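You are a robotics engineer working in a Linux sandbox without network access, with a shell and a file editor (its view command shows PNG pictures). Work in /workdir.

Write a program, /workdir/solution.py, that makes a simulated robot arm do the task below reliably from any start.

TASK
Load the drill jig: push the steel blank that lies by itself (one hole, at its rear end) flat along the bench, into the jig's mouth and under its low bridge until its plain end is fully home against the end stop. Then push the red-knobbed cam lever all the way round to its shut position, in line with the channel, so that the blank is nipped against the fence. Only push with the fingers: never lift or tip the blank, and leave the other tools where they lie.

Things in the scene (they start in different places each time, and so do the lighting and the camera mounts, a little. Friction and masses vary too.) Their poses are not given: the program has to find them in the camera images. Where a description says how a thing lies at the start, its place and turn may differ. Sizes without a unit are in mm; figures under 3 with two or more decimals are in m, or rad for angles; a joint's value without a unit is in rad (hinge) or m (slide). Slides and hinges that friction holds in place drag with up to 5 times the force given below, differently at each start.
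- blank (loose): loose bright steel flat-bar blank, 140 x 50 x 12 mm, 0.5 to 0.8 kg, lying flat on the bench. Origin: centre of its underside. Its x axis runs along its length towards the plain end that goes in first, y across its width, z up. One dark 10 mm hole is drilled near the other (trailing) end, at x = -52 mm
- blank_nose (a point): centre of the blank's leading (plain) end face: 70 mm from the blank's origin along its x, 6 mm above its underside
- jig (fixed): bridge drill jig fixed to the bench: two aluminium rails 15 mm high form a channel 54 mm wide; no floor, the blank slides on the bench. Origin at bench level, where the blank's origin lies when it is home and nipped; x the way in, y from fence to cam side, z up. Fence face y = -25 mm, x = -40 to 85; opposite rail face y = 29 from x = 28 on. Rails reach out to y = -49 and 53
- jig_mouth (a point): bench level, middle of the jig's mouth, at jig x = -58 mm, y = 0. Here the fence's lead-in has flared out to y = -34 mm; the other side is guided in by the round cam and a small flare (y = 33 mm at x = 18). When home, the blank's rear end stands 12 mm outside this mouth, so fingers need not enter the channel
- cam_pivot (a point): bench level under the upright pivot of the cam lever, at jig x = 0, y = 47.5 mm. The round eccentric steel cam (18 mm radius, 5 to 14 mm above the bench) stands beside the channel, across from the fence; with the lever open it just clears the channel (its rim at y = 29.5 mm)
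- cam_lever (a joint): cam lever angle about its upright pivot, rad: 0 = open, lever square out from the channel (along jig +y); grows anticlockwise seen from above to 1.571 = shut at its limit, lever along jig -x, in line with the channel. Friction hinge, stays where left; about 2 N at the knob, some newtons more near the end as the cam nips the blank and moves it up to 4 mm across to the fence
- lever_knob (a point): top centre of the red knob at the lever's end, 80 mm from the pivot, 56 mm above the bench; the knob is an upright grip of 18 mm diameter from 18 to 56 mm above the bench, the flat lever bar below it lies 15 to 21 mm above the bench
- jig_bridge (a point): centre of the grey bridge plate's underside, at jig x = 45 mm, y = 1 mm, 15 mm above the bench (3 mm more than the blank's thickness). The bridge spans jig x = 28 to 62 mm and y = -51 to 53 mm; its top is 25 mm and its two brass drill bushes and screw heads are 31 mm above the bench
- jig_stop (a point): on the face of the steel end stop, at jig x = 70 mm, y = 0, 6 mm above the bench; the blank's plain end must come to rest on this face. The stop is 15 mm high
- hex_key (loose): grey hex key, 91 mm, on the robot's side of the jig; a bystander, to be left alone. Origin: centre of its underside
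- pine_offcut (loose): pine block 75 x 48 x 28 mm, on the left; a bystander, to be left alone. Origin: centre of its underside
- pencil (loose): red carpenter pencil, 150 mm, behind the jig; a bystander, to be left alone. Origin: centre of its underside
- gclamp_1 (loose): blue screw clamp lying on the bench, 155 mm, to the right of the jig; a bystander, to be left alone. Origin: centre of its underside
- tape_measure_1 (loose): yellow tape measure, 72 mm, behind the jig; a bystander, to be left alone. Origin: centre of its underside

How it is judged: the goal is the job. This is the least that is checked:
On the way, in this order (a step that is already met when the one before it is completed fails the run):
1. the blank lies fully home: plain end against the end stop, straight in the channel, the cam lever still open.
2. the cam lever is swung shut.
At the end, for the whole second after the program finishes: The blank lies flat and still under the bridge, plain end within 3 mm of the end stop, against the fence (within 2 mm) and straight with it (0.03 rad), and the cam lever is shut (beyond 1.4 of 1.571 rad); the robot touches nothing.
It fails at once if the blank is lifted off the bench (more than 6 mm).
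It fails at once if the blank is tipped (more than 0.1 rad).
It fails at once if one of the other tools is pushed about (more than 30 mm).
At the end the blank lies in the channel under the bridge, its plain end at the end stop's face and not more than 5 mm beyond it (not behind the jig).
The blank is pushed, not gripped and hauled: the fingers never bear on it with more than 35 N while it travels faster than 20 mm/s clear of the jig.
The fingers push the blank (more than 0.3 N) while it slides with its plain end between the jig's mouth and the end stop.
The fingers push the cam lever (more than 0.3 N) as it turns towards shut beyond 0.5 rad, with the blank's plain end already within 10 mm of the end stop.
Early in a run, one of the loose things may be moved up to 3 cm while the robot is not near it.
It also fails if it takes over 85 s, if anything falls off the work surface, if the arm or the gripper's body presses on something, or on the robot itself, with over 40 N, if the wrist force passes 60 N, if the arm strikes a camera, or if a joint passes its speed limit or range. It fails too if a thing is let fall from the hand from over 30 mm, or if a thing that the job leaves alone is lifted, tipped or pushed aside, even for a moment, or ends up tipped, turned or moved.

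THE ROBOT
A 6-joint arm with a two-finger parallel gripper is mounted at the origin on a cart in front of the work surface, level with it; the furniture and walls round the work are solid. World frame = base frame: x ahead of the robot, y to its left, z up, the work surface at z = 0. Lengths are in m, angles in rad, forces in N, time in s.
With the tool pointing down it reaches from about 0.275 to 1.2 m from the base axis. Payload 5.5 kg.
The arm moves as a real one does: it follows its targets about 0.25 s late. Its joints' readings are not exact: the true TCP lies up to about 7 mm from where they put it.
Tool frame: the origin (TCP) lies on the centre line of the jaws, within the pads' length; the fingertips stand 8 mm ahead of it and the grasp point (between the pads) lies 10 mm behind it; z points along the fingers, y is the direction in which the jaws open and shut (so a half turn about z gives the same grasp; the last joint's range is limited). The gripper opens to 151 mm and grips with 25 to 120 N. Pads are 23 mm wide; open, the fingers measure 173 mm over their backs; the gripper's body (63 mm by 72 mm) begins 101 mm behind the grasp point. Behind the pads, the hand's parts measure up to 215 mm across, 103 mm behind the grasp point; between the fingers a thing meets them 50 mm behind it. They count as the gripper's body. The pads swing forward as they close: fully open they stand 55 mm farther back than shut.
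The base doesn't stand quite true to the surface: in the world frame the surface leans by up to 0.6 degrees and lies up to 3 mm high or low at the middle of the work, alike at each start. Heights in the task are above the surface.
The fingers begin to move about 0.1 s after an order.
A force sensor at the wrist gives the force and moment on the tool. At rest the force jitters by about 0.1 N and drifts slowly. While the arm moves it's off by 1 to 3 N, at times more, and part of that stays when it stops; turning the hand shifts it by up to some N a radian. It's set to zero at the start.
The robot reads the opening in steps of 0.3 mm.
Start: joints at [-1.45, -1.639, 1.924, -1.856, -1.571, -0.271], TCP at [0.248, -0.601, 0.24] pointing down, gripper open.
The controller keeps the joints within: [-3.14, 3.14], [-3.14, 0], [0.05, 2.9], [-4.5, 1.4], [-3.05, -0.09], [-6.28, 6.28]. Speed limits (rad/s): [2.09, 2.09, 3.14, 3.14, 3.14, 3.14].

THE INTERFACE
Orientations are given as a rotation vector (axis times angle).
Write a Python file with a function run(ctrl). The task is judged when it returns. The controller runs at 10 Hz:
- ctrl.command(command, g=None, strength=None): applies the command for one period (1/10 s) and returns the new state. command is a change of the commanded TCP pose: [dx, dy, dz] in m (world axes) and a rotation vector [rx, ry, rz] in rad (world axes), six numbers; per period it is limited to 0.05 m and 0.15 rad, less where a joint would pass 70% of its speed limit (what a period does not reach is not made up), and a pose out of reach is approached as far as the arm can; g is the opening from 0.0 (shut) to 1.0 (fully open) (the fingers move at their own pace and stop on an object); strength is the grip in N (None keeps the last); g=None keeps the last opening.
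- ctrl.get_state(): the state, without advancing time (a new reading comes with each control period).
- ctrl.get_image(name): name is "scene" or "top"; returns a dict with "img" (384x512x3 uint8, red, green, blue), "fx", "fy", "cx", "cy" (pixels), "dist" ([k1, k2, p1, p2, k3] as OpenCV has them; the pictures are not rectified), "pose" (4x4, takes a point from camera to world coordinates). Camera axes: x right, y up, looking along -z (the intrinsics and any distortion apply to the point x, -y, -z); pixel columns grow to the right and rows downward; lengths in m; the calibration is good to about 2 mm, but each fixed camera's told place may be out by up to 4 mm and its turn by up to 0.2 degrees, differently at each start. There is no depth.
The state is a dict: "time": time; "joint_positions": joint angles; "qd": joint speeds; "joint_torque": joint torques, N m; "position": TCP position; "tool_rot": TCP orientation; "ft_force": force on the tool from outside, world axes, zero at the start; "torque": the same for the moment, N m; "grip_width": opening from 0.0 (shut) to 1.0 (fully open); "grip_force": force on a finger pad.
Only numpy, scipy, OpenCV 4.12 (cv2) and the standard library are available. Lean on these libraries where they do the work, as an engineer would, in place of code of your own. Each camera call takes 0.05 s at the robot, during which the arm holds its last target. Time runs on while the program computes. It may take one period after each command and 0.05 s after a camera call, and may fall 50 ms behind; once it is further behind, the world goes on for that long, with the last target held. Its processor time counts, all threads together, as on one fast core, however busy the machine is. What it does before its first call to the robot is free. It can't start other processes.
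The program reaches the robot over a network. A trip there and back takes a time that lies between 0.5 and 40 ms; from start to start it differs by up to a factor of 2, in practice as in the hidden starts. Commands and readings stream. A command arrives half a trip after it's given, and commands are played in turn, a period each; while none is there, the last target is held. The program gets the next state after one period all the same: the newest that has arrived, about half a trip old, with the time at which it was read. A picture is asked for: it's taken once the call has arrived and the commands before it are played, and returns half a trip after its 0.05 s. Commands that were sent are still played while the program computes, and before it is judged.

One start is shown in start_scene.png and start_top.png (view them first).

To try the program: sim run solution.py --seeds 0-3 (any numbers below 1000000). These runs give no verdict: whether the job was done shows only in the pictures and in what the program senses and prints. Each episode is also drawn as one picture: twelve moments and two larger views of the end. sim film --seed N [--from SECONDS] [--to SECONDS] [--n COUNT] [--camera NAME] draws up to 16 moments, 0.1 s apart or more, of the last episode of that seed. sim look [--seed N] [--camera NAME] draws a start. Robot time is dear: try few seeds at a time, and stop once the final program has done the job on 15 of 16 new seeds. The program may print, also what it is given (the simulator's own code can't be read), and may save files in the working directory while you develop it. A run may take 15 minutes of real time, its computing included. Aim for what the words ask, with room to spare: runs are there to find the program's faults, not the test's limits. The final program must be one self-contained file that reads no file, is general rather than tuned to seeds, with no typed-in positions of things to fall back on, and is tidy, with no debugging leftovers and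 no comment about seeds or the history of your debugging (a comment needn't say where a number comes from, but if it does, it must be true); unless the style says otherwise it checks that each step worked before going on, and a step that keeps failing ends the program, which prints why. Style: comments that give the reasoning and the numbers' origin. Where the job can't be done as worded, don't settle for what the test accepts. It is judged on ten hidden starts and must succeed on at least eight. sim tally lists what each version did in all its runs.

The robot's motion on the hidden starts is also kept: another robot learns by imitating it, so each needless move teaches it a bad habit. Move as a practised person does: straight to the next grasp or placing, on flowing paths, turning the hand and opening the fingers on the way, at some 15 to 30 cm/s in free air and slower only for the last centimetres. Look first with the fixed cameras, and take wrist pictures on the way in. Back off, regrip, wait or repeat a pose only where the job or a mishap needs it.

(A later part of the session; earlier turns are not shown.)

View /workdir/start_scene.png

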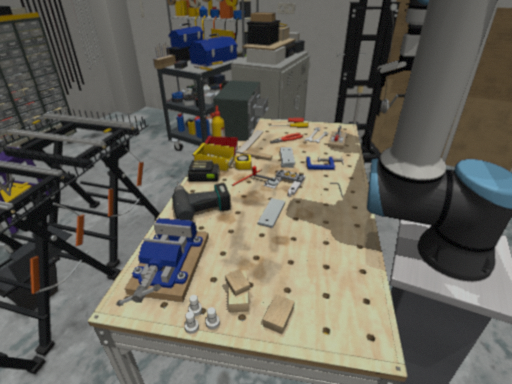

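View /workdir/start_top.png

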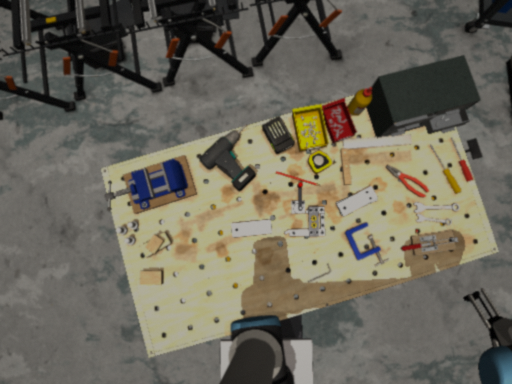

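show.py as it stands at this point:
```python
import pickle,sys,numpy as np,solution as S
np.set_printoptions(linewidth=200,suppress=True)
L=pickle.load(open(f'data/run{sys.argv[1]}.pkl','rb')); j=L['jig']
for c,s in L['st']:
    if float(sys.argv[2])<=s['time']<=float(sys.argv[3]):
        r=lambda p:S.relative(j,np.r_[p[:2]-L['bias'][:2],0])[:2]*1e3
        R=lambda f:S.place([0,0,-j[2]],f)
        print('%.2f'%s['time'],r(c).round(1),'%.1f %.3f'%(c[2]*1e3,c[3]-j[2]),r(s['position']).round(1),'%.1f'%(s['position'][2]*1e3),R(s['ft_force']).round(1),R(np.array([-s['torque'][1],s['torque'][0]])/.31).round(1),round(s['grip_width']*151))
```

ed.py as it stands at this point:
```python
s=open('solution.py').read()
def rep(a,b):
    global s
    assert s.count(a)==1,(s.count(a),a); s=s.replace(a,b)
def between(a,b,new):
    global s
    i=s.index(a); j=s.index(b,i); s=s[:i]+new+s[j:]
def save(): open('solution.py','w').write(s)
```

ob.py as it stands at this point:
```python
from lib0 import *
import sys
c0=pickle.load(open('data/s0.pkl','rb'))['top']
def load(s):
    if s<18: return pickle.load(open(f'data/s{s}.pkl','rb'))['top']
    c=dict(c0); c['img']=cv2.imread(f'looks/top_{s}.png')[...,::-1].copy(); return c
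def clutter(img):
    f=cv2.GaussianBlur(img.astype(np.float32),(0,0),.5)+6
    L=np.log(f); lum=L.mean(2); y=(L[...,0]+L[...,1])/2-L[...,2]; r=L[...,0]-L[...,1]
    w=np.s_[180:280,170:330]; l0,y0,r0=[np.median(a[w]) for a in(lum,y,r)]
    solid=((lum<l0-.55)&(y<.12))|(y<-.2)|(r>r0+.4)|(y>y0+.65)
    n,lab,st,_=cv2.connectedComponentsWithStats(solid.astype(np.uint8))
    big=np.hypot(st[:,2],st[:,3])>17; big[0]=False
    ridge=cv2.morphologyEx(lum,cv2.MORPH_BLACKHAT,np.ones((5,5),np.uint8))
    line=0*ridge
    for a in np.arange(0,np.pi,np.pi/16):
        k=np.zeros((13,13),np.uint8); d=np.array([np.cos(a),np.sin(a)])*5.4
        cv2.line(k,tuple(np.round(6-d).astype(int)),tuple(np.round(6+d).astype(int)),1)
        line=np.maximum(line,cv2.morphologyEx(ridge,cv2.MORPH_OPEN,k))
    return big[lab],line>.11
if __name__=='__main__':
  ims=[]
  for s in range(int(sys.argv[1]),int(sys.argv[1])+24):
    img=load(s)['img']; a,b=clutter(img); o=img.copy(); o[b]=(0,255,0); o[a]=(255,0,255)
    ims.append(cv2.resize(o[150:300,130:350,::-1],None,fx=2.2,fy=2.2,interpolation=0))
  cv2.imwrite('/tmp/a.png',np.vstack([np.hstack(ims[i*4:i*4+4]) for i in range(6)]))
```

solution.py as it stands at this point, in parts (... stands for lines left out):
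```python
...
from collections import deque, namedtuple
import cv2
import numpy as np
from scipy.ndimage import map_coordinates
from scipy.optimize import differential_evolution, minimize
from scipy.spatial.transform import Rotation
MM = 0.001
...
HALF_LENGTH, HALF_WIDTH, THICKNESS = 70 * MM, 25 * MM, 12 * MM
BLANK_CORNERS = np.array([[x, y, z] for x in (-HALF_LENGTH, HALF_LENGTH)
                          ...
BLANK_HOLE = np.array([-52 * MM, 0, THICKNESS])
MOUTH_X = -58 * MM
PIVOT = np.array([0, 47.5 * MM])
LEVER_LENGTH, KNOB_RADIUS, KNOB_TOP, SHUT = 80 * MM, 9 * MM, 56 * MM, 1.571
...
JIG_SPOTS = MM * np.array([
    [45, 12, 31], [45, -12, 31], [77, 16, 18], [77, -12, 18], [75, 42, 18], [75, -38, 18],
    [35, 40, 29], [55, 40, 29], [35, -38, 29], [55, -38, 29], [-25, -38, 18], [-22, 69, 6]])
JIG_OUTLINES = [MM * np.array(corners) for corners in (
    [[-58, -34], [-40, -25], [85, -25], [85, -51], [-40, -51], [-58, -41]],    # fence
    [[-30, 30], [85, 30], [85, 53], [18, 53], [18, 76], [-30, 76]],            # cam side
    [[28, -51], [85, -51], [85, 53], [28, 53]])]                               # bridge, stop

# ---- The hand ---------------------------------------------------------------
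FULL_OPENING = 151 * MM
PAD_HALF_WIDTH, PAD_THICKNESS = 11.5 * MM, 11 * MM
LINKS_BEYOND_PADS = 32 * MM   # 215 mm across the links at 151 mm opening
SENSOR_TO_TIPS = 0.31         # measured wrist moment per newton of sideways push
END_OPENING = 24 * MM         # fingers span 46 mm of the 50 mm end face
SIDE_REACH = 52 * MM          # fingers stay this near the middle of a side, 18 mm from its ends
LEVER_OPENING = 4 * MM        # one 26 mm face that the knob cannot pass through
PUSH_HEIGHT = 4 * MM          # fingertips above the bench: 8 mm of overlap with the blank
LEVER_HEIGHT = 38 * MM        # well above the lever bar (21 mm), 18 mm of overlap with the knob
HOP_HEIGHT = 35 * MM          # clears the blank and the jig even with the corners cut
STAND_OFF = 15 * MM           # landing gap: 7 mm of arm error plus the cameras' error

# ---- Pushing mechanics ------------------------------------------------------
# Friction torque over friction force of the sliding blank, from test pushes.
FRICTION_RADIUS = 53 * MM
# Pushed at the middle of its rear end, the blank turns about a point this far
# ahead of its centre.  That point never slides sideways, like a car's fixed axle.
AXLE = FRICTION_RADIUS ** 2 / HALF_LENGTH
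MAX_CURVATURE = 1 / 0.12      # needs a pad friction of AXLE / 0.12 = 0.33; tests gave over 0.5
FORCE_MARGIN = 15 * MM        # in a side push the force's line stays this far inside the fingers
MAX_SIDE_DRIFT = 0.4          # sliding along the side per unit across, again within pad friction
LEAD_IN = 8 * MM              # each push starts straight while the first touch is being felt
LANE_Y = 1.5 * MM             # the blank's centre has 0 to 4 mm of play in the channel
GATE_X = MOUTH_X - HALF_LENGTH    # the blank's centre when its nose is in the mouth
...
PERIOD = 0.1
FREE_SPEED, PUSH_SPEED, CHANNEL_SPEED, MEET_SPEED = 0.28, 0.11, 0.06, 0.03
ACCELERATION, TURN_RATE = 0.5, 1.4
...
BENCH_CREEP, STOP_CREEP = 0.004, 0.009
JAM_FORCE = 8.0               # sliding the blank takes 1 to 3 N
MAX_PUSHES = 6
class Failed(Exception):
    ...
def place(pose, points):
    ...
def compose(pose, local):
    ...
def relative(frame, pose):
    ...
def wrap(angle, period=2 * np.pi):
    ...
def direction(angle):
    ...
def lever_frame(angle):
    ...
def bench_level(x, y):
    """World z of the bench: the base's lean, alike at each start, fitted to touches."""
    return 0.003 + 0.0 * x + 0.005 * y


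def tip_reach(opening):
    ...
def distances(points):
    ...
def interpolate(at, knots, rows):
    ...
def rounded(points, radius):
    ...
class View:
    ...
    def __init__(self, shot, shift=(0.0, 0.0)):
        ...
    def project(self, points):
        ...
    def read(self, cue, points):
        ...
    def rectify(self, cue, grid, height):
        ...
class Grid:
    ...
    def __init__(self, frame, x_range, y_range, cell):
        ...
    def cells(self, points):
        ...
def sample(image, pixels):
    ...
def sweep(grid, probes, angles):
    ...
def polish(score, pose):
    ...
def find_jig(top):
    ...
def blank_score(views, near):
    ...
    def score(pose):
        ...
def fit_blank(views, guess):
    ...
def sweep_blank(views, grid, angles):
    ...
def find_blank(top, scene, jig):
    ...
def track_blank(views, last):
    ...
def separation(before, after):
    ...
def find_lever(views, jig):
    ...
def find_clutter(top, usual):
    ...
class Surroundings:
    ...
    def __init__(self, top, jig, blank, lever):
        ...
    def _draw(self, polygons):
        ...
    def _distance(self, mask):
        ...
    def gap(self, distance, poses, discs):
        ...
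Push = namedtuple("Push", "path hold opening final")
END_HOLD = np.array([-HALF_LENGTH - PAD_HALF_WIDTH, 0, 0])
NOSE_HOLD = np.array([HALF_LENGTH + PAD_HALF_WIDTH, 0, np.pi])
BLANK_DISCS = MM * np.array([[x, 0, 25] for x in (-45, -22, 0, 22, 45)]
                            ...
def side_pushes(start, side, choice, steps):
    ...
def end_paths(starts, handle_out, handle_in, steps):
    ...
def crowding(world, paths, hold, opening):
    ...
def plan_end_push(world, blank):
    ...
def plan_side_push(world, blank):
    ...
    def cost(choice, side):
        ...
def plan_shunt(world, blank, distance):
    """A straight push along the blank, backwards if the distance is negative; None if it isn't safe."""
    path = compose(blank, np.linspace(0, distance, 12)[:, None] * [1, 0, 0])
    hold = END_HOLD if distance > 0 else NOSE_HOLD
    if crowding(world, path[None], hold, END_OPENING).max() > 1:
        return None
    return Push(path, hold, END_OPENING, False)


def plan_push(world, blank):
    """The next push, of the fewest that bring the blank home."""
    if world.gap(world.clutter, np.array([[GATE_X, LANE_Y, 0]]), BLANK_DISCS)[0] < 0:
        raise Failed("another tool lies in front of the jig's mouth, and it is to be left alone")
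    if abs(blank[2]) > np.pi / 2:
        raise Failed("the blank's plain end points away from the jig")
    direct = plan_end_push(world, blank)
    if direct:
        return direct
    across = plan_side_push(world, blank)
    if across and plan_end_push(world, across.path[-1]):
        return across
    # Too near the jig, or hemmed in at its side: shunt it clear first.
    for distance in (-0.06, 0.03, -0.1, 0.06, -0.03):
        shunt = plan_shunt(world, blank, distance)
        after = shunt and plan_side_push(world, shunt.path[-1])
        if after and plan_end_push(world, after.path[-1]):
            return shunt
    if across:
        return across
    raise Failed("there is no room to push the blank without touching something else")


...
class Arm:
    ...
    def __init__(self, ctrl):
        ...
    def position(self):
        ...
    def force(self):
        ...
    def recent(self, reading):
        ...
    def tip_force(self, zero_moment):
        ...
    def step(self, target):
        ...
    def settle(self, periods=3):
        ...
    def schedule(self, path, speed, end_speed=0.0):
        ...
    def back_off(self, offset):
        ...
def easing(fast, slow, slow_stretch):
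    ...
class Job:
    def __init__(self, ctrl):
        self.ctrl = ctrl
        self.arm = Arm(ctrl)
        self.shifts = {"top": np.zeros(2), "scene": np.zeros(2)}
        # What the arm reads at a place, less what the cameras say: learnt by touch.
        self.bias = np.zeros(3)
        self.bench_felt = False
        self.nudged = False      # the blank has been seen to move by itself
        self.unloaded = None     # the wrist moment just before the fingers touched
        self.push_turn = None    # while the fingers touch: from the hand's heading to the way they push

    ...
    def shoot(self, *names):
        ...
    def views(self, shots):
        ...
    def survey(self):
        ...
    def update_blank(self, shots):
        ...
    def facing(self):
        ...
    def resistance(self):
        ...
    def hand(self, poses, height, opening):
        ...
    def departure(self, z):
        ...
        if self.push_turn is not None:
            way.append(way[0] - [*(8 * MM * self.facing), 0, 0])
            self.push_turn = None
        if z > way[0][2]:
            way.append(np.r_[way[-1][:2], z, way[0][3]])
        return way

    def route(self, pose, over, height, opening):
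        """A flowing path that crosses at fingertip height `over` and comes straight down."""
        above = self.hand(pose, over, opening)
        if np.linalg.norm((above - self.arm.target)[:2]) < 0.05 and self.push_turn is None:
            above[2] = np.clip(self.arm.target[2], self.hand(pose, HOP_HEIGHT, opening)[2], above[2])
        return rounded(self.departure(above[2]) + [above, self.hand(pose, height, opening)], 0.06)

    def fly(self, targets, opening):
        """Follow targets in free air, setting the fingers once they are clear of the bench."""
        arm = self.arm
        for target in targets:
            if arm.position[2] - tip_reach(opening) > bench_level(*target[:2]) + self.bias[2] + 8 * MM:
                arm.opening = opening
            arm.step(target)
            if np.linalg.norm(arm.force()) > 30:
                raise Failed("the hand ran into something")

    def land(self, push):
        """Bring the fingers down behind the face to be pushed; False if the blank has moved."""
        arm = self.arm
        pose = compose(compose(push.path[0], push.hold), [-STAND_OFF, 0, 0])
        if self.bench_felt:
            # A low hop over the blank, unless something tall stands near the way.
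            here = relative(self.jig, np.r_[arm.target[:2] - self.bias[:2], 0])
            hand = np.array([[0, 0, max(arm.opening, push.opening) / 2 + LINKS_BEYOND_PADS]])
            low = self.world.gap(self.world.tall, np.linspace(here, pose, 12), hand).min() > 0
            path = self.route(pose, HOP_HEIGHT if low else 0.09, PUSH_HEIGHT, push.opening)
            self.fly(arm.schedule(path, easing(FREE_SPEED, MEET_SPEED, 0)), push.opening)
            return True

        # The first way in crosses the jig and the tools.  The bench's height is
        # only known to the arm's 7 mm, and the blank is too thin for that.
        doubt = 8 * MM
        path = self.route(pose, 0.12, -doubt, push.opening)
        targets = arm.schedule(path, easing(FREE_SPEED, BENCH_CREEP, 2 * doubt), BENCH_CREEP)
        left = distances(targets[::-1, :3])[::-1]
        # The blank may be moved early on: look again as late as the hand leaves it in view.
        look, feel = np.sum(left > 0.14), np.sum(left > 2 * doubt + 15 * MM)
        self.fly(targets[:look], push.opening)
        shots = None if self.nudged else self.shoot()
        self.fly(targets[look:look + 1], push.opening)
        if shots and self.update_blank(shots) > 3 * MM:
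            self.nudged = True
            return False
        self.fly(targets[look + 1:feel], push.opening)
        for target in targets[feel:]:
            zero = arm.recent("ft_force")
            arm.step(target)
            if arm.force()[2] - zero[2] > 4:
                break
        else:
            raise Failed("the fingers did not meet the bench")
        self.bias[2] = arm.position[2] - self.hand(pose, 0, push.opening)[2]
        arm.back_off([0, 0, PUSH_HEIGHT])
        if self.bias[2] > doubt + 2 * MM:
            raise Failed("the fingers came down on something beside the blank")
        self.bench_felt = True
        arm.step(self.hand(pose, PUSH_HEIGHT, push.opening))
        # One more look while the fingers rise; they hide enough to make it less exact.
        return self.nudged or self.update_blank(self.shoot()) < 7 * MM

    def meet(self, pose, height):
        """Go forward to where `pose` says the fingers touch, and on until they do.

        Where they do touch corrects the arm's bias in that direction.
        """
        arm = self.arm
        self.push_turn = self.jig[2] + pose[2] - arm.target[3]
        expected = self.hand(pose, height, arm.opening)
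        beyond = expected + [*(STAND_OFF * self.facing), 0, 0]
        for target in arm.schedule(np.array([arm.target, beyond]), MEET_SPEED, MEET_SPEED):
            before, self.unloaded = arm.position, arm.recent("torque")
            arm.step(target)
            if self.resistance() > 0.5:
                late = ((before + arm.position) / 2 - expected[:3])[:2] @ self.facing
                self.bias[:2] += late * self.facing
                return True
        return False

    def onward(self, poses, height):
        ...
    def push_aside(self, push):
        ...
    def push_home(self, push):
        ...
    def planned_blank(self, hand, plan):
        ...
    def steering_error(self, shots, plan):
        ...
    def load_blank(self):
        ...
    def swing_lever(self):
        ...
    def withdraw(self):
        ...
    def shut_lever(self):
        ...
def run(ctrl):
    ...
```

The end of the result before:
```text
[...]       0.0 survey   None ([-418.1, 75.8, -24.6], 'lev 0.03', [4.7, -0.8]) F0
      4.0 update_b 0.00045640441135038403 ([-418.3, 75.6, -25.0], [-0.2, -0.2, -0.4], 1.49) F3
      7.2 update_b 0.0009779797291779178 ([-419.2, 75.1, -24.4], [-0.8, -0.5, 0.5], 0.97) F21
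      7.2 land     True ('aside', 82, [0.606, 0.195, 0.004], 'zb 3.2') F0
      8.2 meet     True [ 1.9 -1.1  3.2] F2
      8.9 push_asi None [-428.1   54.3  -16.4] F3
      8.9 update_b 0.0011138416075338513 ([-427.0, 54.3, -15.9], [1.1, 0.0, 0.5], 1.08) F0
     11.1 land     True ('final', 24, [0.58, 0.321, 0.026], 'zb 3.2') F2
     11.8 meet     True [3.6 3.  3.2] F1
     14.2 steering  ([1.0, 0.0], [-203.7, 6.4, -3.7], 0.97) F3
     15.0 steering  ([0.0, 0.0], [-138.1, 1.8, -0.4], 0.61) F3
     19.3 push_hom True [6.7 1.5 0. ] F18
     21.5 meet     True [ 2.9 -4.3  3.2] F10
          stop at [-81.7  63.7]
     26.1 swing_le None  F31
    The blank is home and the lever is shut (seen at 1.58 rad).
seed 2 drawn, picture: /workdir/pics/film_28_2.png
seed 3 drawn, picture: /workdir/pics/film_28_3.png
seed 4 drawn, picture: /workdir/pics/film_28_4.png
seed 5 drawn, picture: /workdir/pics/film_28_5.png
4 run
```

```bash
cd /workdir; python3 show.py 4 2.3 7; sim film --seed 4 --from 2.8 --to 4.3 --n 16 --camera scene; python3 show.py 5 8 12
```

```text
2.35 [ 174.2 -126.3] 164.1 0.084 [ 246.1 -132.2] 177.6 [-0.5  1.7 -0.7] [-0.1  0.1] 24
2.45 [ 146.8 -123.3] 159.1 0.050 [ 218.7 -129.1] 172.5 [0.2 0.6 0.9] [-0.  0.] 24
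2.55 [ 119.5 -120.3] 154.1 0.016 [ 191.4 -126.1] 167.4 [ 0.7 -0.4 -0.4] [-0.   0.1] 24
2.65 [  92.1 -117.3] 149.1 -0.018 [ 164.1 -123. ] 162.4 [0.3 0.2 1.7] [-0.1  0. ] 24
2.75 [  64.7 -114.3] 144.1 -0.052 [ 136.8 -120. ] 157.3 [-0.  -0.4  0.8] [-0.1  0.1] 24
2.85 [  37.4 -111.3] 138.7 -0.086 [ 109.6 -117. ] 152.3 [-0.7  0.5 -0.5] [-0.1  0.1] 24
3.11 [  12.3 -108.6] 127.2 -0.117 [  53.3 -111.9] 141.6 [-0.6 -0.8  0.2] [-0.2 -0.1] 24
3.21 [  -5.4 -106.7] 106.0 -0.139 [  39.4 -110.4] 137.5 [-0.8  1.8  1.6] [ 0.2 -0. ] 24
3.31 [ -11.9 -106. ] 82.4 -0.147 [  23.3 -108.3] 128.1 [-0.1  1.6  2.5] [-0.4  0.1] 24
3.41 [ -12.7 -105.9] 62.9 -0.148 [   8.8 -106.5] 112.8 [-1.1  1.7  1.1] [-0.6  0.2] 24
3.51 [ -12.7 -105.9] 48.3 -0.148 [  -1.2 -105.6] 94.2 [-1.1 -0.3  1.4] [-0.6  0.1] 24
3.61 [ -12.7 -105.9] 38.3 -0.148 [  -6.9 -105.2] 76.1 [-3.2  0.5 -0.2] [-0.4  0.1] 24
3.71 [ -12.7 -105.9] 31.6 -0.148 [  -9.8 -105.3] 60.5 [-1.   0.   0.1] [-0.2  0.1] 24
3.81 [ -12.7 -105.9] 27.1 -0.148 [ -11.3 -105.5] 48.1 [-0.   0.1 -0.3] [-0.2  0. ] 24
3.91 [ -12.7 -105.9] 24.1 -0.148 [ -12.  -105.6] 39.0 [-0.2 -0.4 -1.5] [-0.2  0.1] 24
4.01 [ -12.7 -105.9] 22.1 -0.148 [ -12.4 -105.8] 32.5 [-0.   0.2 -1. ] [-0.1  0.1] 24
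4.11 [ -12.7 -105.9] 20.7 -0.148 [ -12.5 -105.8] 27.9 [-0.2  0.1 -0.6] [-0.1  0. ] 24
4.21 [ -12.7 -105.9] 19.8 -0.148 [ -12.6 -105.9] 24.7 [-0.2  0.6 -0.2] [-0.1  0.1] 24
4.31 [ -12.7 -105.9] 19.2 -0.148 [ -12.6 -105.9] 22.6 [ 0.2  0.3 -0.4] [-0.1  0.1] 24
4.41 [ -12.7 -105.9] 18.8 -0.148 [ -12.7 -105.9] 21.1 [-0.1  0.2  0.2] [-0.1  0.1] 24
4.51 [ -12.7 -105.9] 18.4 -0.148 [ -12.7 -105.9] 20.1 [-0.5  0.6 -0.1] [-0.1  0.1] 24
4.61 [ -12.7 -105.9] 18.0 -0.148 [ -12.7 -105.9] 19.3 [-0.5  0.4  0. ] [-0.1  0.1] 24
4.71 [ -12.7 -105.9] 17.6 -0.148 [ -12.7 -105.9] 18.8 [-0.5  0.4  0. ] [-0.1  0.1] 24
4.81 [ -12.7 -105.9] 17.2 -0.148 [ -12.7 -105.9] 18.3 [-0.2  0.4  0.3] [-0.1  0.1] 24
4.91 [ -12.7 -105.9] 16.8 -0.148 [ -12.7 -105.9] 17.9 [-0.5  0.5 -0.1] [-0.1  0.1] 24
5.01 [ -12.7 -105.9] 16.4 -0.148 [ -12.7 -105.9] 17.4 [-0.7  0.1 -0. ] [-0.1  0.1] 24
5.11 [ -12.7 -105.9] 16.0 -0.148 [ -12.7 -105.9] 17.1 [-0.7  0.1 -0.2] [-0.1  0.1] 24
5.21 [ -12.7 -105.9] 15.6 -0.148 [ -12.7 -105.9] 16.6 [-0.7  0.4 -0.1] [-0.1  0.1] 24
5.31 [ -12.7 -105.9] 15.2 -0.148 [ -12.7 -105.9] 16.2 [-0.6  0.3  0.2] [-0.1  0.1] 24
5.41 [ -12.7 -105.9] 14.8 -0.148 [ -12.7 -105.9] 15.9 [-0.7  0.3  0. ] [-0.1  0.1] 24
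5.51 [ -12.7 -105.9] 14.4 -0.148 [ -12.7 -105.9] 15.4 [-0.7  0.4  0.2] [-0.1  0.1] 24
5.61 [ -12.7 -105.9] 14.0 -0.148 [ -12.7 -105.9] 15.0 [-0.7  0.4  0.1] [-0.1  0.1] 24
5.71 [ -12.7 -105.9] 13.6 -0.148 [ -12.7 -105.9] 14.6 [-0.7  0.3  0.3] [-0.1  0. ] 24
5.81 [ -12.7 -105.9] 13.2 -0.148 [ -12.7 -105.9] 14.2 [-0.7  0.3  0.2] [-0.1  0.1] 24
5.91 [ -12.7 -105.9] 12.8 -0.148 [ -12.7 -105.9] 13.8 [-0.6  0.   0. ] [-0.1  0.1] 24
6.01 [ -12.7 -105.9] 12.4 -0.148 [ -12.7 -105.9] 13.4 [-0.4  0.2 -0.1] [-0.1  0. ] 24
6.11 [ -12.7 -105.9] 12.0 -0.148 [ -12.7 -105.9] 13.0 [-0.6  0.2 -0.2] [-0.1  0.1] 24
6.21 [ -12.7 -105.9] 11.6 -0.148 [ -12.7 -105.9] 12.6 [-0.8  0.4 -0.2] [-0.1  0.1] 24
6.31 [ -12.7 -105.9] 11.2 -0.148 [ -12.7 -105.7] 12.4 [-1.3 -4.2 11.1] [-1.4 -5.3] 24
6.41 [ -12.7 -105.7] 16.4 -0.148 [ -12.6 -105.6] 12.3 [ -2.6 -10.9  24.3] [ -3.3 -14.4] 24
6.51 [ -12.7 -105.9] 16.4 -0.148 [ -12.7 -105.8] 12.9 [-0.5  0.2 -0.4] [-0.1 -0. ] 24
7.00 [ -12.7 -105.9] 19.0 -0.148 [ -12.7 -105.9] 16.3 [-0.1  0.8 -0.1] [-0.1  0.1] 24
picture: /workdir/pics/part_3_4.png
8.07 [-408.5  102.2] 8.0 1.142 [-405.5  108.9] 7.9 [0.2 0.6 0.1] [-0.1  0.1] 82
8.18 [-409.7   99.7] 8.0 1.142 [-406.6  106.5] 8.0 [ 0.7  1.7 -0.6] [0.4 2. ] 82
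8.28 [-412.6   97.3] 8.0 1.179 [-407.8  104. ] 8.0 [ 0.4  1.4 -1. ] [0.7 1.5] 82
8.38 [-417.    92.7] 8.0 1.233 [-409.3  101.4] 8.0 [ 1.5  2.  -1.5] [0.8 1.6] 82
8.47 [-420.    89.1] 8.1 1.271 [-411.8   98.5] 8.0 [ 0.3  1.9 -0.8] [0.6 1.5] 82
8.57 [-420.9   87.9] 8.1 1.284 [-414.8   95. ] 8.0 [-0.7  2.2 -1. ] [0.4 1.2] 82
8.68 [-420.9   87.9] 8.1 1.284 [-417.4   92. ] 8.0 [ 0.3  1.5 -1.2] [0.4 1.1] 82
8.78 [-420.9   87.9] 8.1 1.284 [-419.1   90.1] 8.1 [ 0.4  1.7 -0.8] [0.4 1. ] 82
8.88 [-420.9   87.9] 8.1 1.284 [-420.   89.] 8.0 [ 0.7  1.1 -0.5] [0.5 1.2] 82
9.12 [-420.3   90.1] 8.1 1.284 [-420.7   88.1] 8.0 [ 0.5  0.8 -0.7] [0.4 1. ] 82
9.22 [-419.    94.4] 12.1 1.284 [-420.6   88.6] 8.1 [ 0.1 -0.1 -0.2] [-0.1 -0. ] 82
9.32 [-418.7   95.5] 23.4 1.284 [-420.2   90.1] 9.0 [0.1 0.2 0.1] [-0.  0.] 82
9.42 [-421.4   95.2] 37.2 1.243 [-419.7   92.1] 12.9 [-0.2 -0.1 -1.1] [0.1 0.1] 82
9.52 [-430.    93.9] 43.9 1.115 [-419.9   93.6] 20.6 [ 1.5  0.5 -0.7] [0.3 0.2] 82
9.62 [-438.9   92.5] 46.9 0.981 [-422.6   94.4] 29.6 [1.3 0.8 1.3] [0.2 0.2] 82
9.72 [-447.8   91.1] 48.5 0.847 [-427.9   94.1] 37.0 [0.1 1.8 0.5] [0.2 0.2] 82
9.82 [-456.8   89.7] 49.4 0.713 [-435.    93.2] 42.2 [ 0.9 -0.7  0.2] [0.1 0.1] 71
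9.92 [-465.7   88.3] 49.8 0.580 [-443.   92.] 45.6 [-0.8  0.1  0.1] [0.1 0.2] 55
10.02 [-474.6   86.9] 49.8 0.446 [-451.5   90.7] 47.6 [0.6 0.  1.1] [0.1 0.2] 39
10.12 [-483.5   85.5] 49.6 0.312 [-460.2   89.3] 48.7 [-0.2  0.7  0.4] [-0.   0.1] 25
10.22 [-492.5   84.1] 49.0 0.178 [-469.   88.] 49.2 [ 0.1  1.  -0.1] [-0.   0.1] 24
10.32 [-501.4   82.7] 47.9 0.044 [-477.9   86.6] 49.3 [-1.1 -0.6  0.2] [0.  0.1] 24
10.42 [-510.3   81.3] 45.8 -0.090 [-486.8   85.2] 48.9 [-0.8  0.2  0.2] [-0.1  0.1] 24
10.52 [-518.9   80. ] 41.7 -0.219 [-495.7   83.8] 48.0 [ 0.  -1.5  0.2] [-0.1  0. ] 24
10.62 [-522.7   79.4] 35.4 -0.275 [-504.5   82.5] 46.1 [-0.8  0.5 -0.5] [-0.2  0.1] 24
10.72 [-522.9   79.4] 30.2 -0.277 [-512.1   81.3] 42.7 [-0.6  0.9 -0.3] [-0.2  0.1] 24
10.82 [-522.9   79.4] 26.6 -0.277 [-517.3   80.4] 38.3 [-1.2  0.9 -0.3] [-0.4  0.2] 24
10.92 [-522.9   79.4] 23.7 -0.277 [-520.1   79.9] 33.6 [ 0.  -0.2  0.7] [-0.2  0.1] 24
11.02 [-522.9   79.4] 20.8 -0.277 [-521.5   79.6] 29.6 [0.1 0.2 0.6] [-0.1  0.1] 24
11.12 [-522.9   79.4] 18.9 -0.277 [-522.2   79.5] 26.1 [0.1 1.1 0.1] [-0.1  0.1] 24
11.22 [-520.3   78.7] 18.9 -0.277 [-522.6   79.4] 23.2 [ 0.3  0.9 -0.5] [-0.1  0.2] 24
11.32 [-517.7   77.9] 18.9 -0.277 [-522.1   79.2] 21.1 [-0.4  0.7 -0.3] [-0.2  0.2] 24
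11.42 [-515.1   77.2] 18.9 -0.277 [-520.7   78.8] 20.0 [-0.4  0.5 -0.1] [-0.2  0.1] 24
11.52 [-512.4   76.4] 18.9 -0.277 [-518.7   78.2] 19.4 [-0.2  0.5 -0.2] [-0.1  0.2] 24
11.62 [-509.8   75.7] 18.9 -0.277 [-516.4   77.6] 19.1 [-0.6  0.8  0.4] [-0.2  0.2] 24
11.72 [-507.2   74.9] 18.8 -0.277 [-514.    76.8] 19.0 [0.3 0.1 0.4] [-0.1  0.1] 24
11.82 [-504.5   74.2] 18.8 -0.277 [-511.4   76.1] 18.9 [ 0.1 -0.  -0.3] [-1.6  0.6] 24
11.92 [-499.8   72.2] 18.8 -0.272 [-508.9   75.4] 18.9 [-1.   0.7 -0.2] [-1.8  0.3] 24
```

View /workdir/pics/part_3_4.png

```bash
cd /workdir; python3 - <<'E'
import cv2,numpy as np
a=cv2.imread('pics/part_3_4.png');h,w=225,300
cv2.imwrite('/tmp/a.png',np.vstack([np.hstack([cv2.resize(a[i*h+70:i*h+150,j*w+130:j*w+230],None,fx=3.5,fy=3.5,interpolation=2) for j in range(4)]) for i in range(4)]))
E
```

View /tmp/a.png

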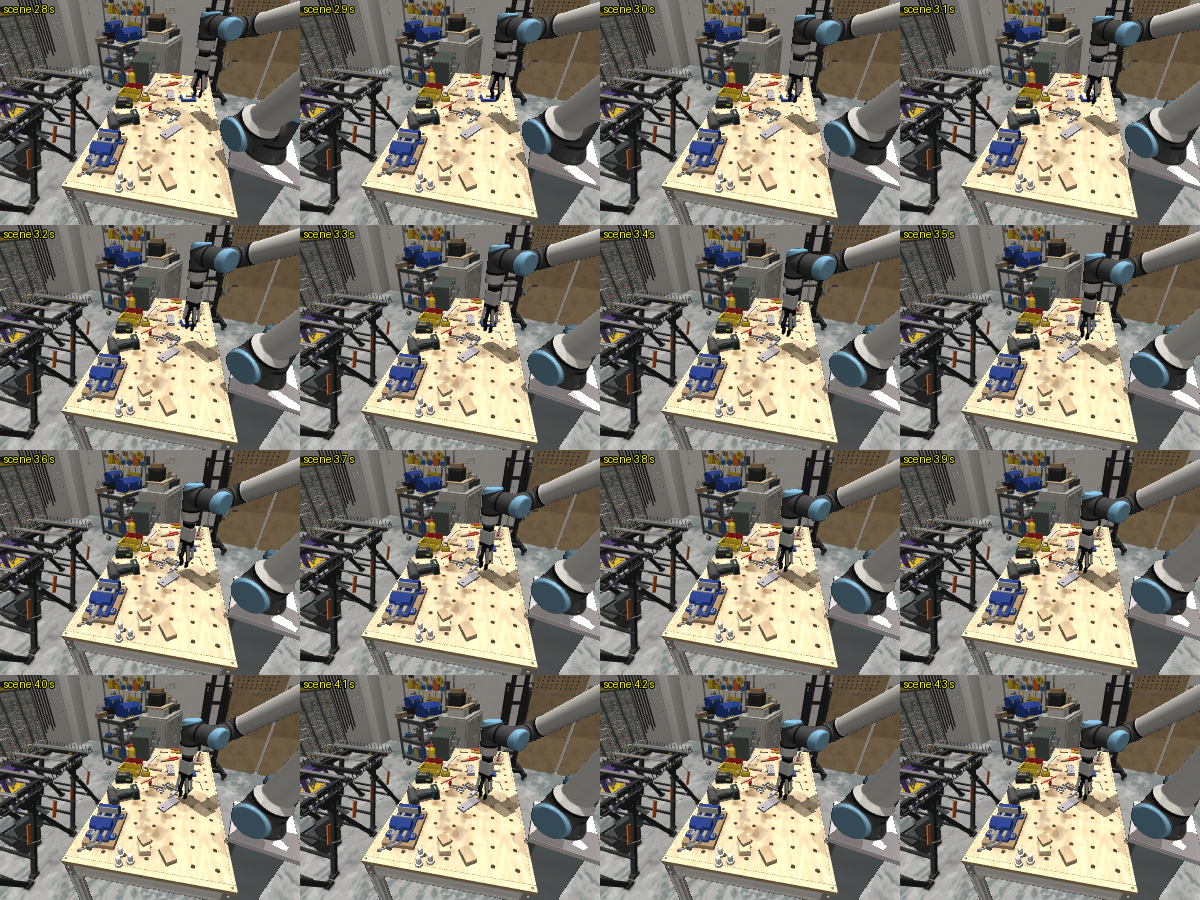

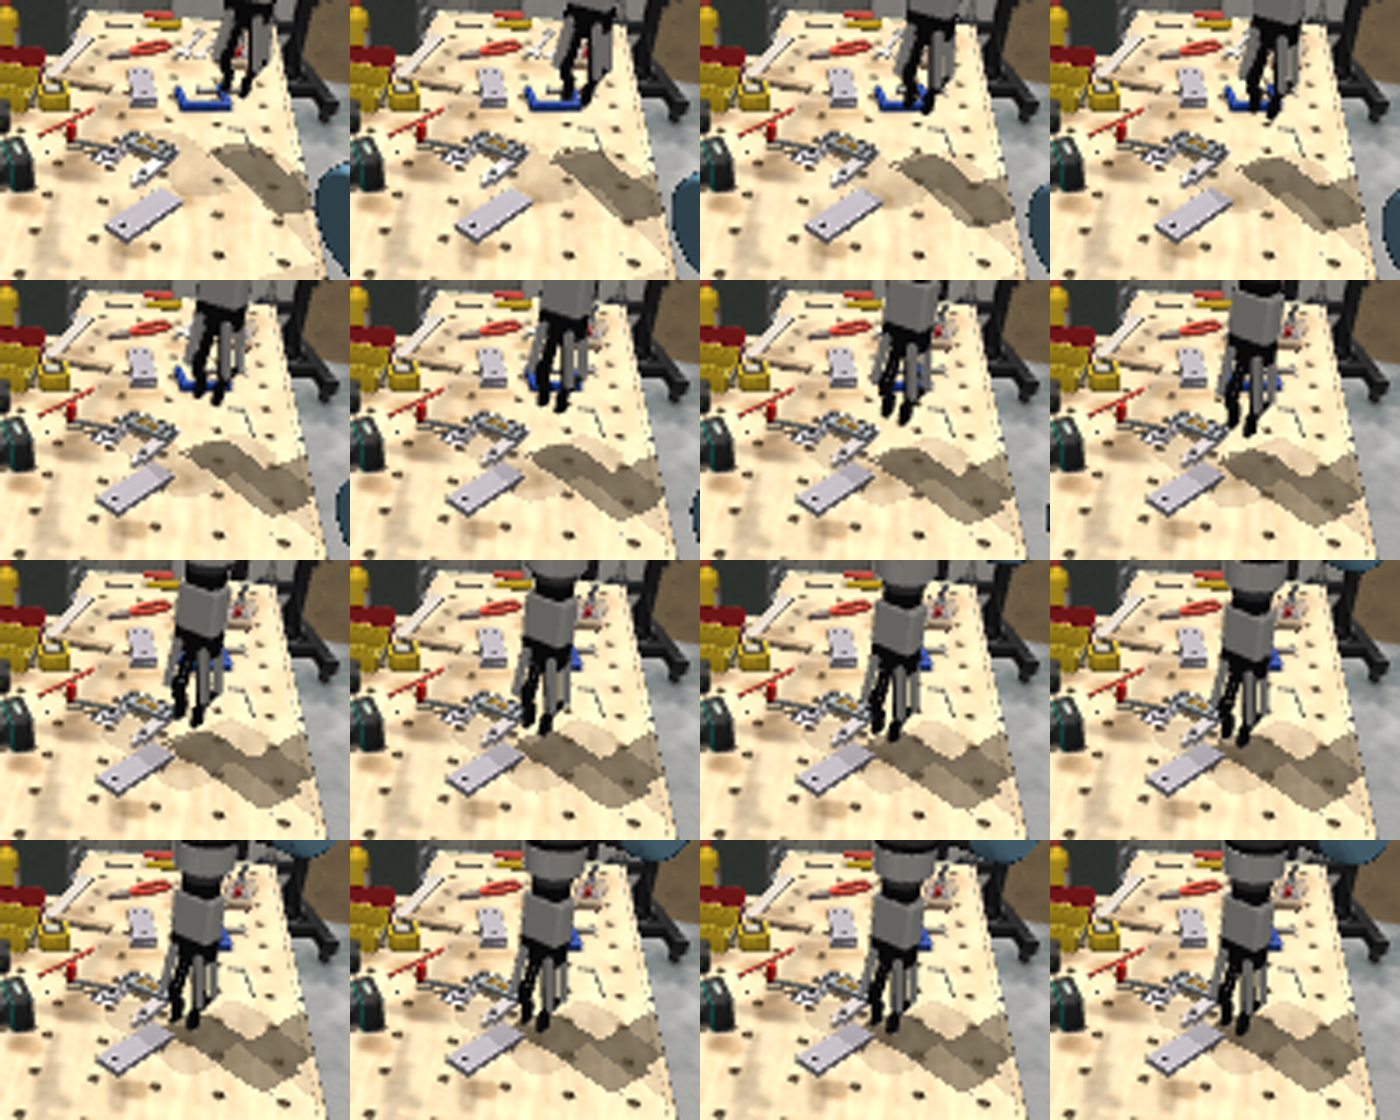

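```bash
cd /workdir; python3 - <<'E'
from ed import *
rep("END_OPENING = 24 * MM         # fingers span 46 mm of the 50 mm end face","END_OPENING = 21 * MM         # both fingers stay on the 50 mm end face with 14 mm of error")
rep("return 0.003 + 0.0 * x + 0.005 * y","return 0.0006 + 0.0035 * x + 0.0053 * y")
rep("        self.bias = np.zeros(3)\n","        self.bias = np.array([0, 0, ARM_READS_HIGH])\n")
rep("STAND_OFF = 15","ARM_READS_HIGH = 3.4 * MM     # usual error of the arm's z at the bench, from touches\nSTAND_OFF = 15")
between("    hold = END_HOLD if distance","def plan_push",'''    middle = END_HOLD if distance > 0 else NOSE_HOLD
    # In a tight place, closer fingers, a little off the middle, still do for a short straight push.
    for opening, offset in ((END_OPENING, 0), (8 * MM, 0), (8 * MM, 5 * MM), (8 * MM, -5 * MM)):
        hold = middle + [0, offset, 0]
        if crowding(world, path[None], hold, opening).max() < 1:
            return Push(path, hold, opening, False)
    return None


''')
between("    def route(self","    def fly(",'''    def route(self, pose, over, height, opening):
        """A flowing path that crosses at fingertip height `over` or more and comes straight down."""
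        above = self.hand(pose, over, opening)
        way = self.departure(above[2])
        above[2] = max(above[2], way[-1][2] - np.linalg.norm((above - way[-1])[:2]))
        return rounded(way + [above, self.hand(pose, height, opening)], 0.06)

    def crossing_height(self, pose, opening):
        """A low hop over the blank will do, unless the way is long or passes something tall."""
        here = relative(self.jig, np.r_[self.arm.target[:2] - self.bias[:2], 0])
        if np.linalg.norm((pose - here)[:2]) > 0.25:
            return 0.12
        links = np.array([[0, 0, max(self.arm.opening, opening) / 2 + LINKS_BEYOND_PADS]])
        return HOP_HEIGHT if self.world.gap(self.world.tall, np.linspace(here, pose, 12), links).min() > 0 else 0.09

''')
between("        if self.bench_felt:","    def meet(",'''        over = self.crossing_height(pose, push.opening)
        if self.bench_felt:
            path = self.route(pose, over, PUSH_HEIGHT, push.opening)
            self.fly(arm.schedule(path, easing(FREE_SPEED, MEET_SPEED, 0)), push.opening)
            return True

        # The blank is too thin to trust the arm's height with: feel for the bench once.
        above, below = 5 * MM, 8 * MM
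        path = self.route(pose, over, -below, push.opening)
        targets = arm.schedule(path, easing(FREE_SPEED, BENCH_CREEP, above + below), BENCH_CREEP)
        to_bench = distances(targets[::-1, :3])[::-1] - below
        # The blank may be moved while the hand is on its way.  Look in time to bend
        # the path, and a last time just before the fingers get down to its level.
        done = 0
        for distance in () if self.nudged else (0.13, 0.035):
            look = np.sum(to_bench > distance)
            self.fly(targets[done:look], push.opening)
            shots = self.shoot()
            done = look + 1
            self.fly(targets[look:done], push.opening)
            if self.update_blank(shots) > 4 * MM:
                self.nudged = True
                return False
        feel = max(done, np.sum(to_bench > 20 * MM))
        self.fly(targets[done:feel], push.opening)
        for target in targets[feel:]:
            zero = arm.recent("ft_force")
            arm.step(target)
            if arm.force()[2] - zero[2] > 4:
                break
        else:
            raise Failed("the fingers did not meet the bench")
        height = arm.position[2] - self.hand(pose, 0, push.opening)[2]
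        arm.back_off([0, 0, PUSH_HEIGHT])
        if height > 9 * MM:
            raise Failed("the fingers came down on something beside the blank")
        self.bias[2] += height
        self.bench_felt = True
        return True

''')
rep("        beyond = expected + [*(STAND_OFF * self.facing), 0, 0]","        beyond = expected + [*((STAND_OFF + 5 * MM) * self.facing), 0, 0]")
save()
E
cat > mc.py <<'E'
import sys,pickle,numpy as np,cv2,solution as S,collections
from multiprocessing import Pool
c0=pickle.load(open('data/s0.pkl','rb'))['top']
def one(s):
    cv2.setNumThreads(1)
    if s<18: c=pickle.load(open(f'data/s{s}.pkl','rb'))['top']
    else: c=dict(c0); c['img']=cv2.imread(f'looks/top_{s}.png')[...,::-1].copy()
    v=S.View(c); out=[]
    try:
        j=S.find_jig(v); nsp=np.sort(v.read(v.spots,S.place(j,S.JIG_SPOTS)))[3]; b,_=S.find_blank(v,v,j); b=S.relative(j,b); lev=S.find_lever([v],j); w=S.Surroundings(v,j,b,lev)
    except S.Failed as e: return s,str(e)
    r=np.random.default_rng(s)
    for k in range(6):
        a=r.uniform(0,6.28); p=b+(k>0)*np.r_[S.direction(a)*r.uniform(.015,.03),0]; t=''
        if min(w.gap(w.anything,p[None],S.BLANK_DISCS))<0: out.append('-'); continue
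        try:
            for i in range(6):
                q=S.plan_push(w,p); t+='E' if q.final else 's' if abs(q.hold[1])>.02 else 'h'
                if q.final: break
                p=q.path[-1]+r.normal(0,1,3)*[.0015,.0015,.012]
        except S.Failed as e: t+='!'+str(e)[:8]
        out.append(t)
    return s,(b*[1e3,1e3,57.3]).round().tolist(),round(float(nsp),2),round(lev,2),out
if __name__=='__main__':
    for r in Pool(4).map(one,range(50)): print(*r)
E
OMP_NUM_THREADS=1 python3 mc.py
```

```text
0 [-424.0, 22.0, 32.0] 0.21 0.17 ['E', 'sE', 'E', 'E', 'sE', 'E']
1 [-368.0, 257.0, -84.0] 0.22 0.2 ['s!there is', '-', '-', '-', '-', 's!there is']
2 [-378.0, -26.0, -17.0] 0.22 0.1 ['E', 'E', 'sE', 'sE', 'E', 'E']
3 [-322.0, 28.0, -27.0] 0.2 0.25 ['E', 'sE', 'E', 'E', 'sE', 'E']
4 [-108.0, -92.0, -9.0] 0.26 0.29 ['hsE', 'hsE', 'hsE', 'sE', 'hsE', 'hsE']
5 [-418.0, 75.0, -25.0] 0.16 0.03 ['sE', 'sE', 'E', 'sE', 'sE', 'E']
6 [-255.0, 43.0, -9.0] 0.18 0.22 ['E', 'sE', 'sE', 'sE', 'sE', 'sE']
7 [-219.0, 50.0, 22.0] 0.21 0.27 ['sE', 'sE', 'sE', 'sE', 'sE', 'sE']
8 [-375.0, 123.0, -12.0] 0.18 0.05 ['E', 'E', 'E', 'E', 'E', 'E']
9 [-359.0, 220.0, 25.0] 0.2 -0.01 ['!another ', '!another ', '!another ', '!another ', '!another ', '!another ']
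10 [-281.0, -82.0, 24.0] 0.12 0.13 ['E', 'sE', 'sE', 'E', 'sE', 'sE']
11 [-311.0, -233.0, 20.0] 0.23 0.34 ['sE', 'sE', 'sE', 'sE', 'sE', 'sE']
12 [-200.0, 2.0, -23.0] 0.2 0.33 ['sE', 'sE', 'sE', 'sE', 'sE', 'sE']
13 [-252.0, -78.0, -31.0] 0.18 0.31 ['sE', 'sE', 'sE', 'sE', 'sE', 'sE']
14 [-166.0, 184.0, -26.0] 0.21 0.17 ['sE', 'sE', 'sE', 'sE', 'sE', 'sE']
15 [-466.0, 186.0, 126.0] 0.11 0.15 ['!the blan', '!the blan', '!the blan', '!the blan', '-', '!the blan']
16 [-190.0, 31.0, 23.0] 0.22 0.01 ['sE', 'hsE', 'sE', 'sE', 'sE', 'sE']
17 [-483.0, 230.0, 117.0] 0.2 0.25 ['!the blan', '-', '!the blan', '!the blan', '!the blan', '!the blan']
18 [-321.0, -52.0, 21.0] 0.24 0.15 ['E', 'E', 'E', 'E', 'E', 'E']
19 [-475.0, 97.0, -59.0] 0.2 0.08 ['!there is', '!there is', '!there is', '!there is', '!there is', '-']
20 [-330.0, -53.0, 21.0] 0.12 0.2 ['E', 'E', 'E', 'E', 'E', 'E']
21 [-292.0, -25.0, -19.0] 0.19 0.32 ['sE', 'sE', 'sE', 'sE', 'sE', 'sE']
22 [-317.0, 148.0, 19.0] 0.18 -0.0 ['sE', 'sE', 'sE', 'sE', 'sE', 'sE']
23 [-318.0, -13.0, 15.0] 0.18 0.24 ['sE', '!there is', 'E', 'sE', 'E', 'sE']
24 [-385.0, 298.0, 114.0] 0.21 0.27 ['!the blan', '-', '-', '!the blan', '!the blan', '!the blan']
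25 [-186.0, 45.0, -31.0] 0.19 0.23 ['sE', 'sE', 'sE', 'sE', 'sE', 'sE']
26 [-373.0, 29.0, -25.0] 0.14 0.17 ['E', 'E', 'E', 'E', 'E', 'E']
27 [-309.0, 92.0, 2.0] 0.18 0.09 ['sE', 'sE', 'sE', 'sE', 'sE', 'sE']
28 [-328.0, -205.0, 66.0] 0.19 0.19 ['E', 'E', 'E', 'E', 'E', 'E']
29 [-284.0, -134.0, 20.0] 0.17 0.16 ['sE', 'sE', 'sE', 'sE', 'sE', 'sE']
30 [-296.0, 26.0, -32.0] 0.19 0.09 ['sE', 'sE', 'E', 'sE', 'sE', 'E']
31 [-211.0, -30.0, 12.0] 0.18 0.23 ['sE', 'sE', 'sE', 'E', 'E', 'sE']
32 [-366.0, 217.0, -65.0] 0.22 0.26 ['s!there is', 'E', '-', '!there is', '-', 'ss!there is']
33 [-302.0, -79.0, 30.0] 0.21 0.05 ['E', 'E', 'E', 'E', 'E', 'E']
34 [-584.0, 166.0, 128.0] 0.14 0.11 ['!another ', '!another ', '-', '!another ', '-', '!another ']
35 [-284.0, 129.0, 3.0] 0.2 0.27 ['sE', 'sE', 'sE', 'sE', 'sE', 'sE']
36 [-162.0, 25.0, -2.0] 0.18 0.09 ['sE', 'sE', 'sE', 'sE', 'sE', 'sE']
37 [-157.0, 4.0, -27.0] 0.26 0.06 ['sE', 'sE', 'sE', 'sE', 'sE', 'sE']
38 [-266.0, 132.0, -6.0] 0.2 0.15 ['sE', 'sE', 'sE', 'sE', 'sE', 'sE']
39 [-149.0, 70.0, -19.0] 0.19 0.34 ['sE', 'sE', 'sE', 'sE', 'sE', 'sE']
40 [-332.0, -92.0, 2.0] 0.18 0.22 ['sE', 'sE', 'sE', 'sE', 'sE', 'sE']
41 [-357.0, 86.0, 15.0] 0.2 0.11 ['sE', 'sE', 'sE', 'sE', 'sE', 'sE']
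42 [-308.0, -69.0, 25.0] 0.18 0.05 ['E', 'E', 'E', 'E', 'E', 'sE']
43 [-190.0, -61.0, -7.0] 0.22 0.2 ['sE', 'sE', 'sE', 'sE', 'sE', 'sE']
44 [-366.0, 335.0, 101.0] 0.25 0.24 ['!the blan', '-', '!the blan', '!the blan', '!the blan', '!the blan']
45 [-194.0, -38.0, -27.0] 0.21 0.14 ['sE', 'sE', 'sE', 'sE', 'sE', 'sE']
46 [-257.0, -59.0, -1.0] 0.2 0.32 ['sE', 'sE', 'sE', 'sE', 'sE', 'sE']
47 [-223.0, -36.0, 38.0] 0.22 0.15 ['sE', 'sE', 'E', 'hsE', 'hsE', 'E']
48 [-319.0, 312.0, -77.0] 0.21 0.24 ['hsE', 's!there is', '!there is', '!there is', '!there is', 'hsE']
49 [-297.0, 115.0, 17.0] 0.17 0.17 ['sE', 'sE', 'sE', 'sE', 'sE', 'sE']
```

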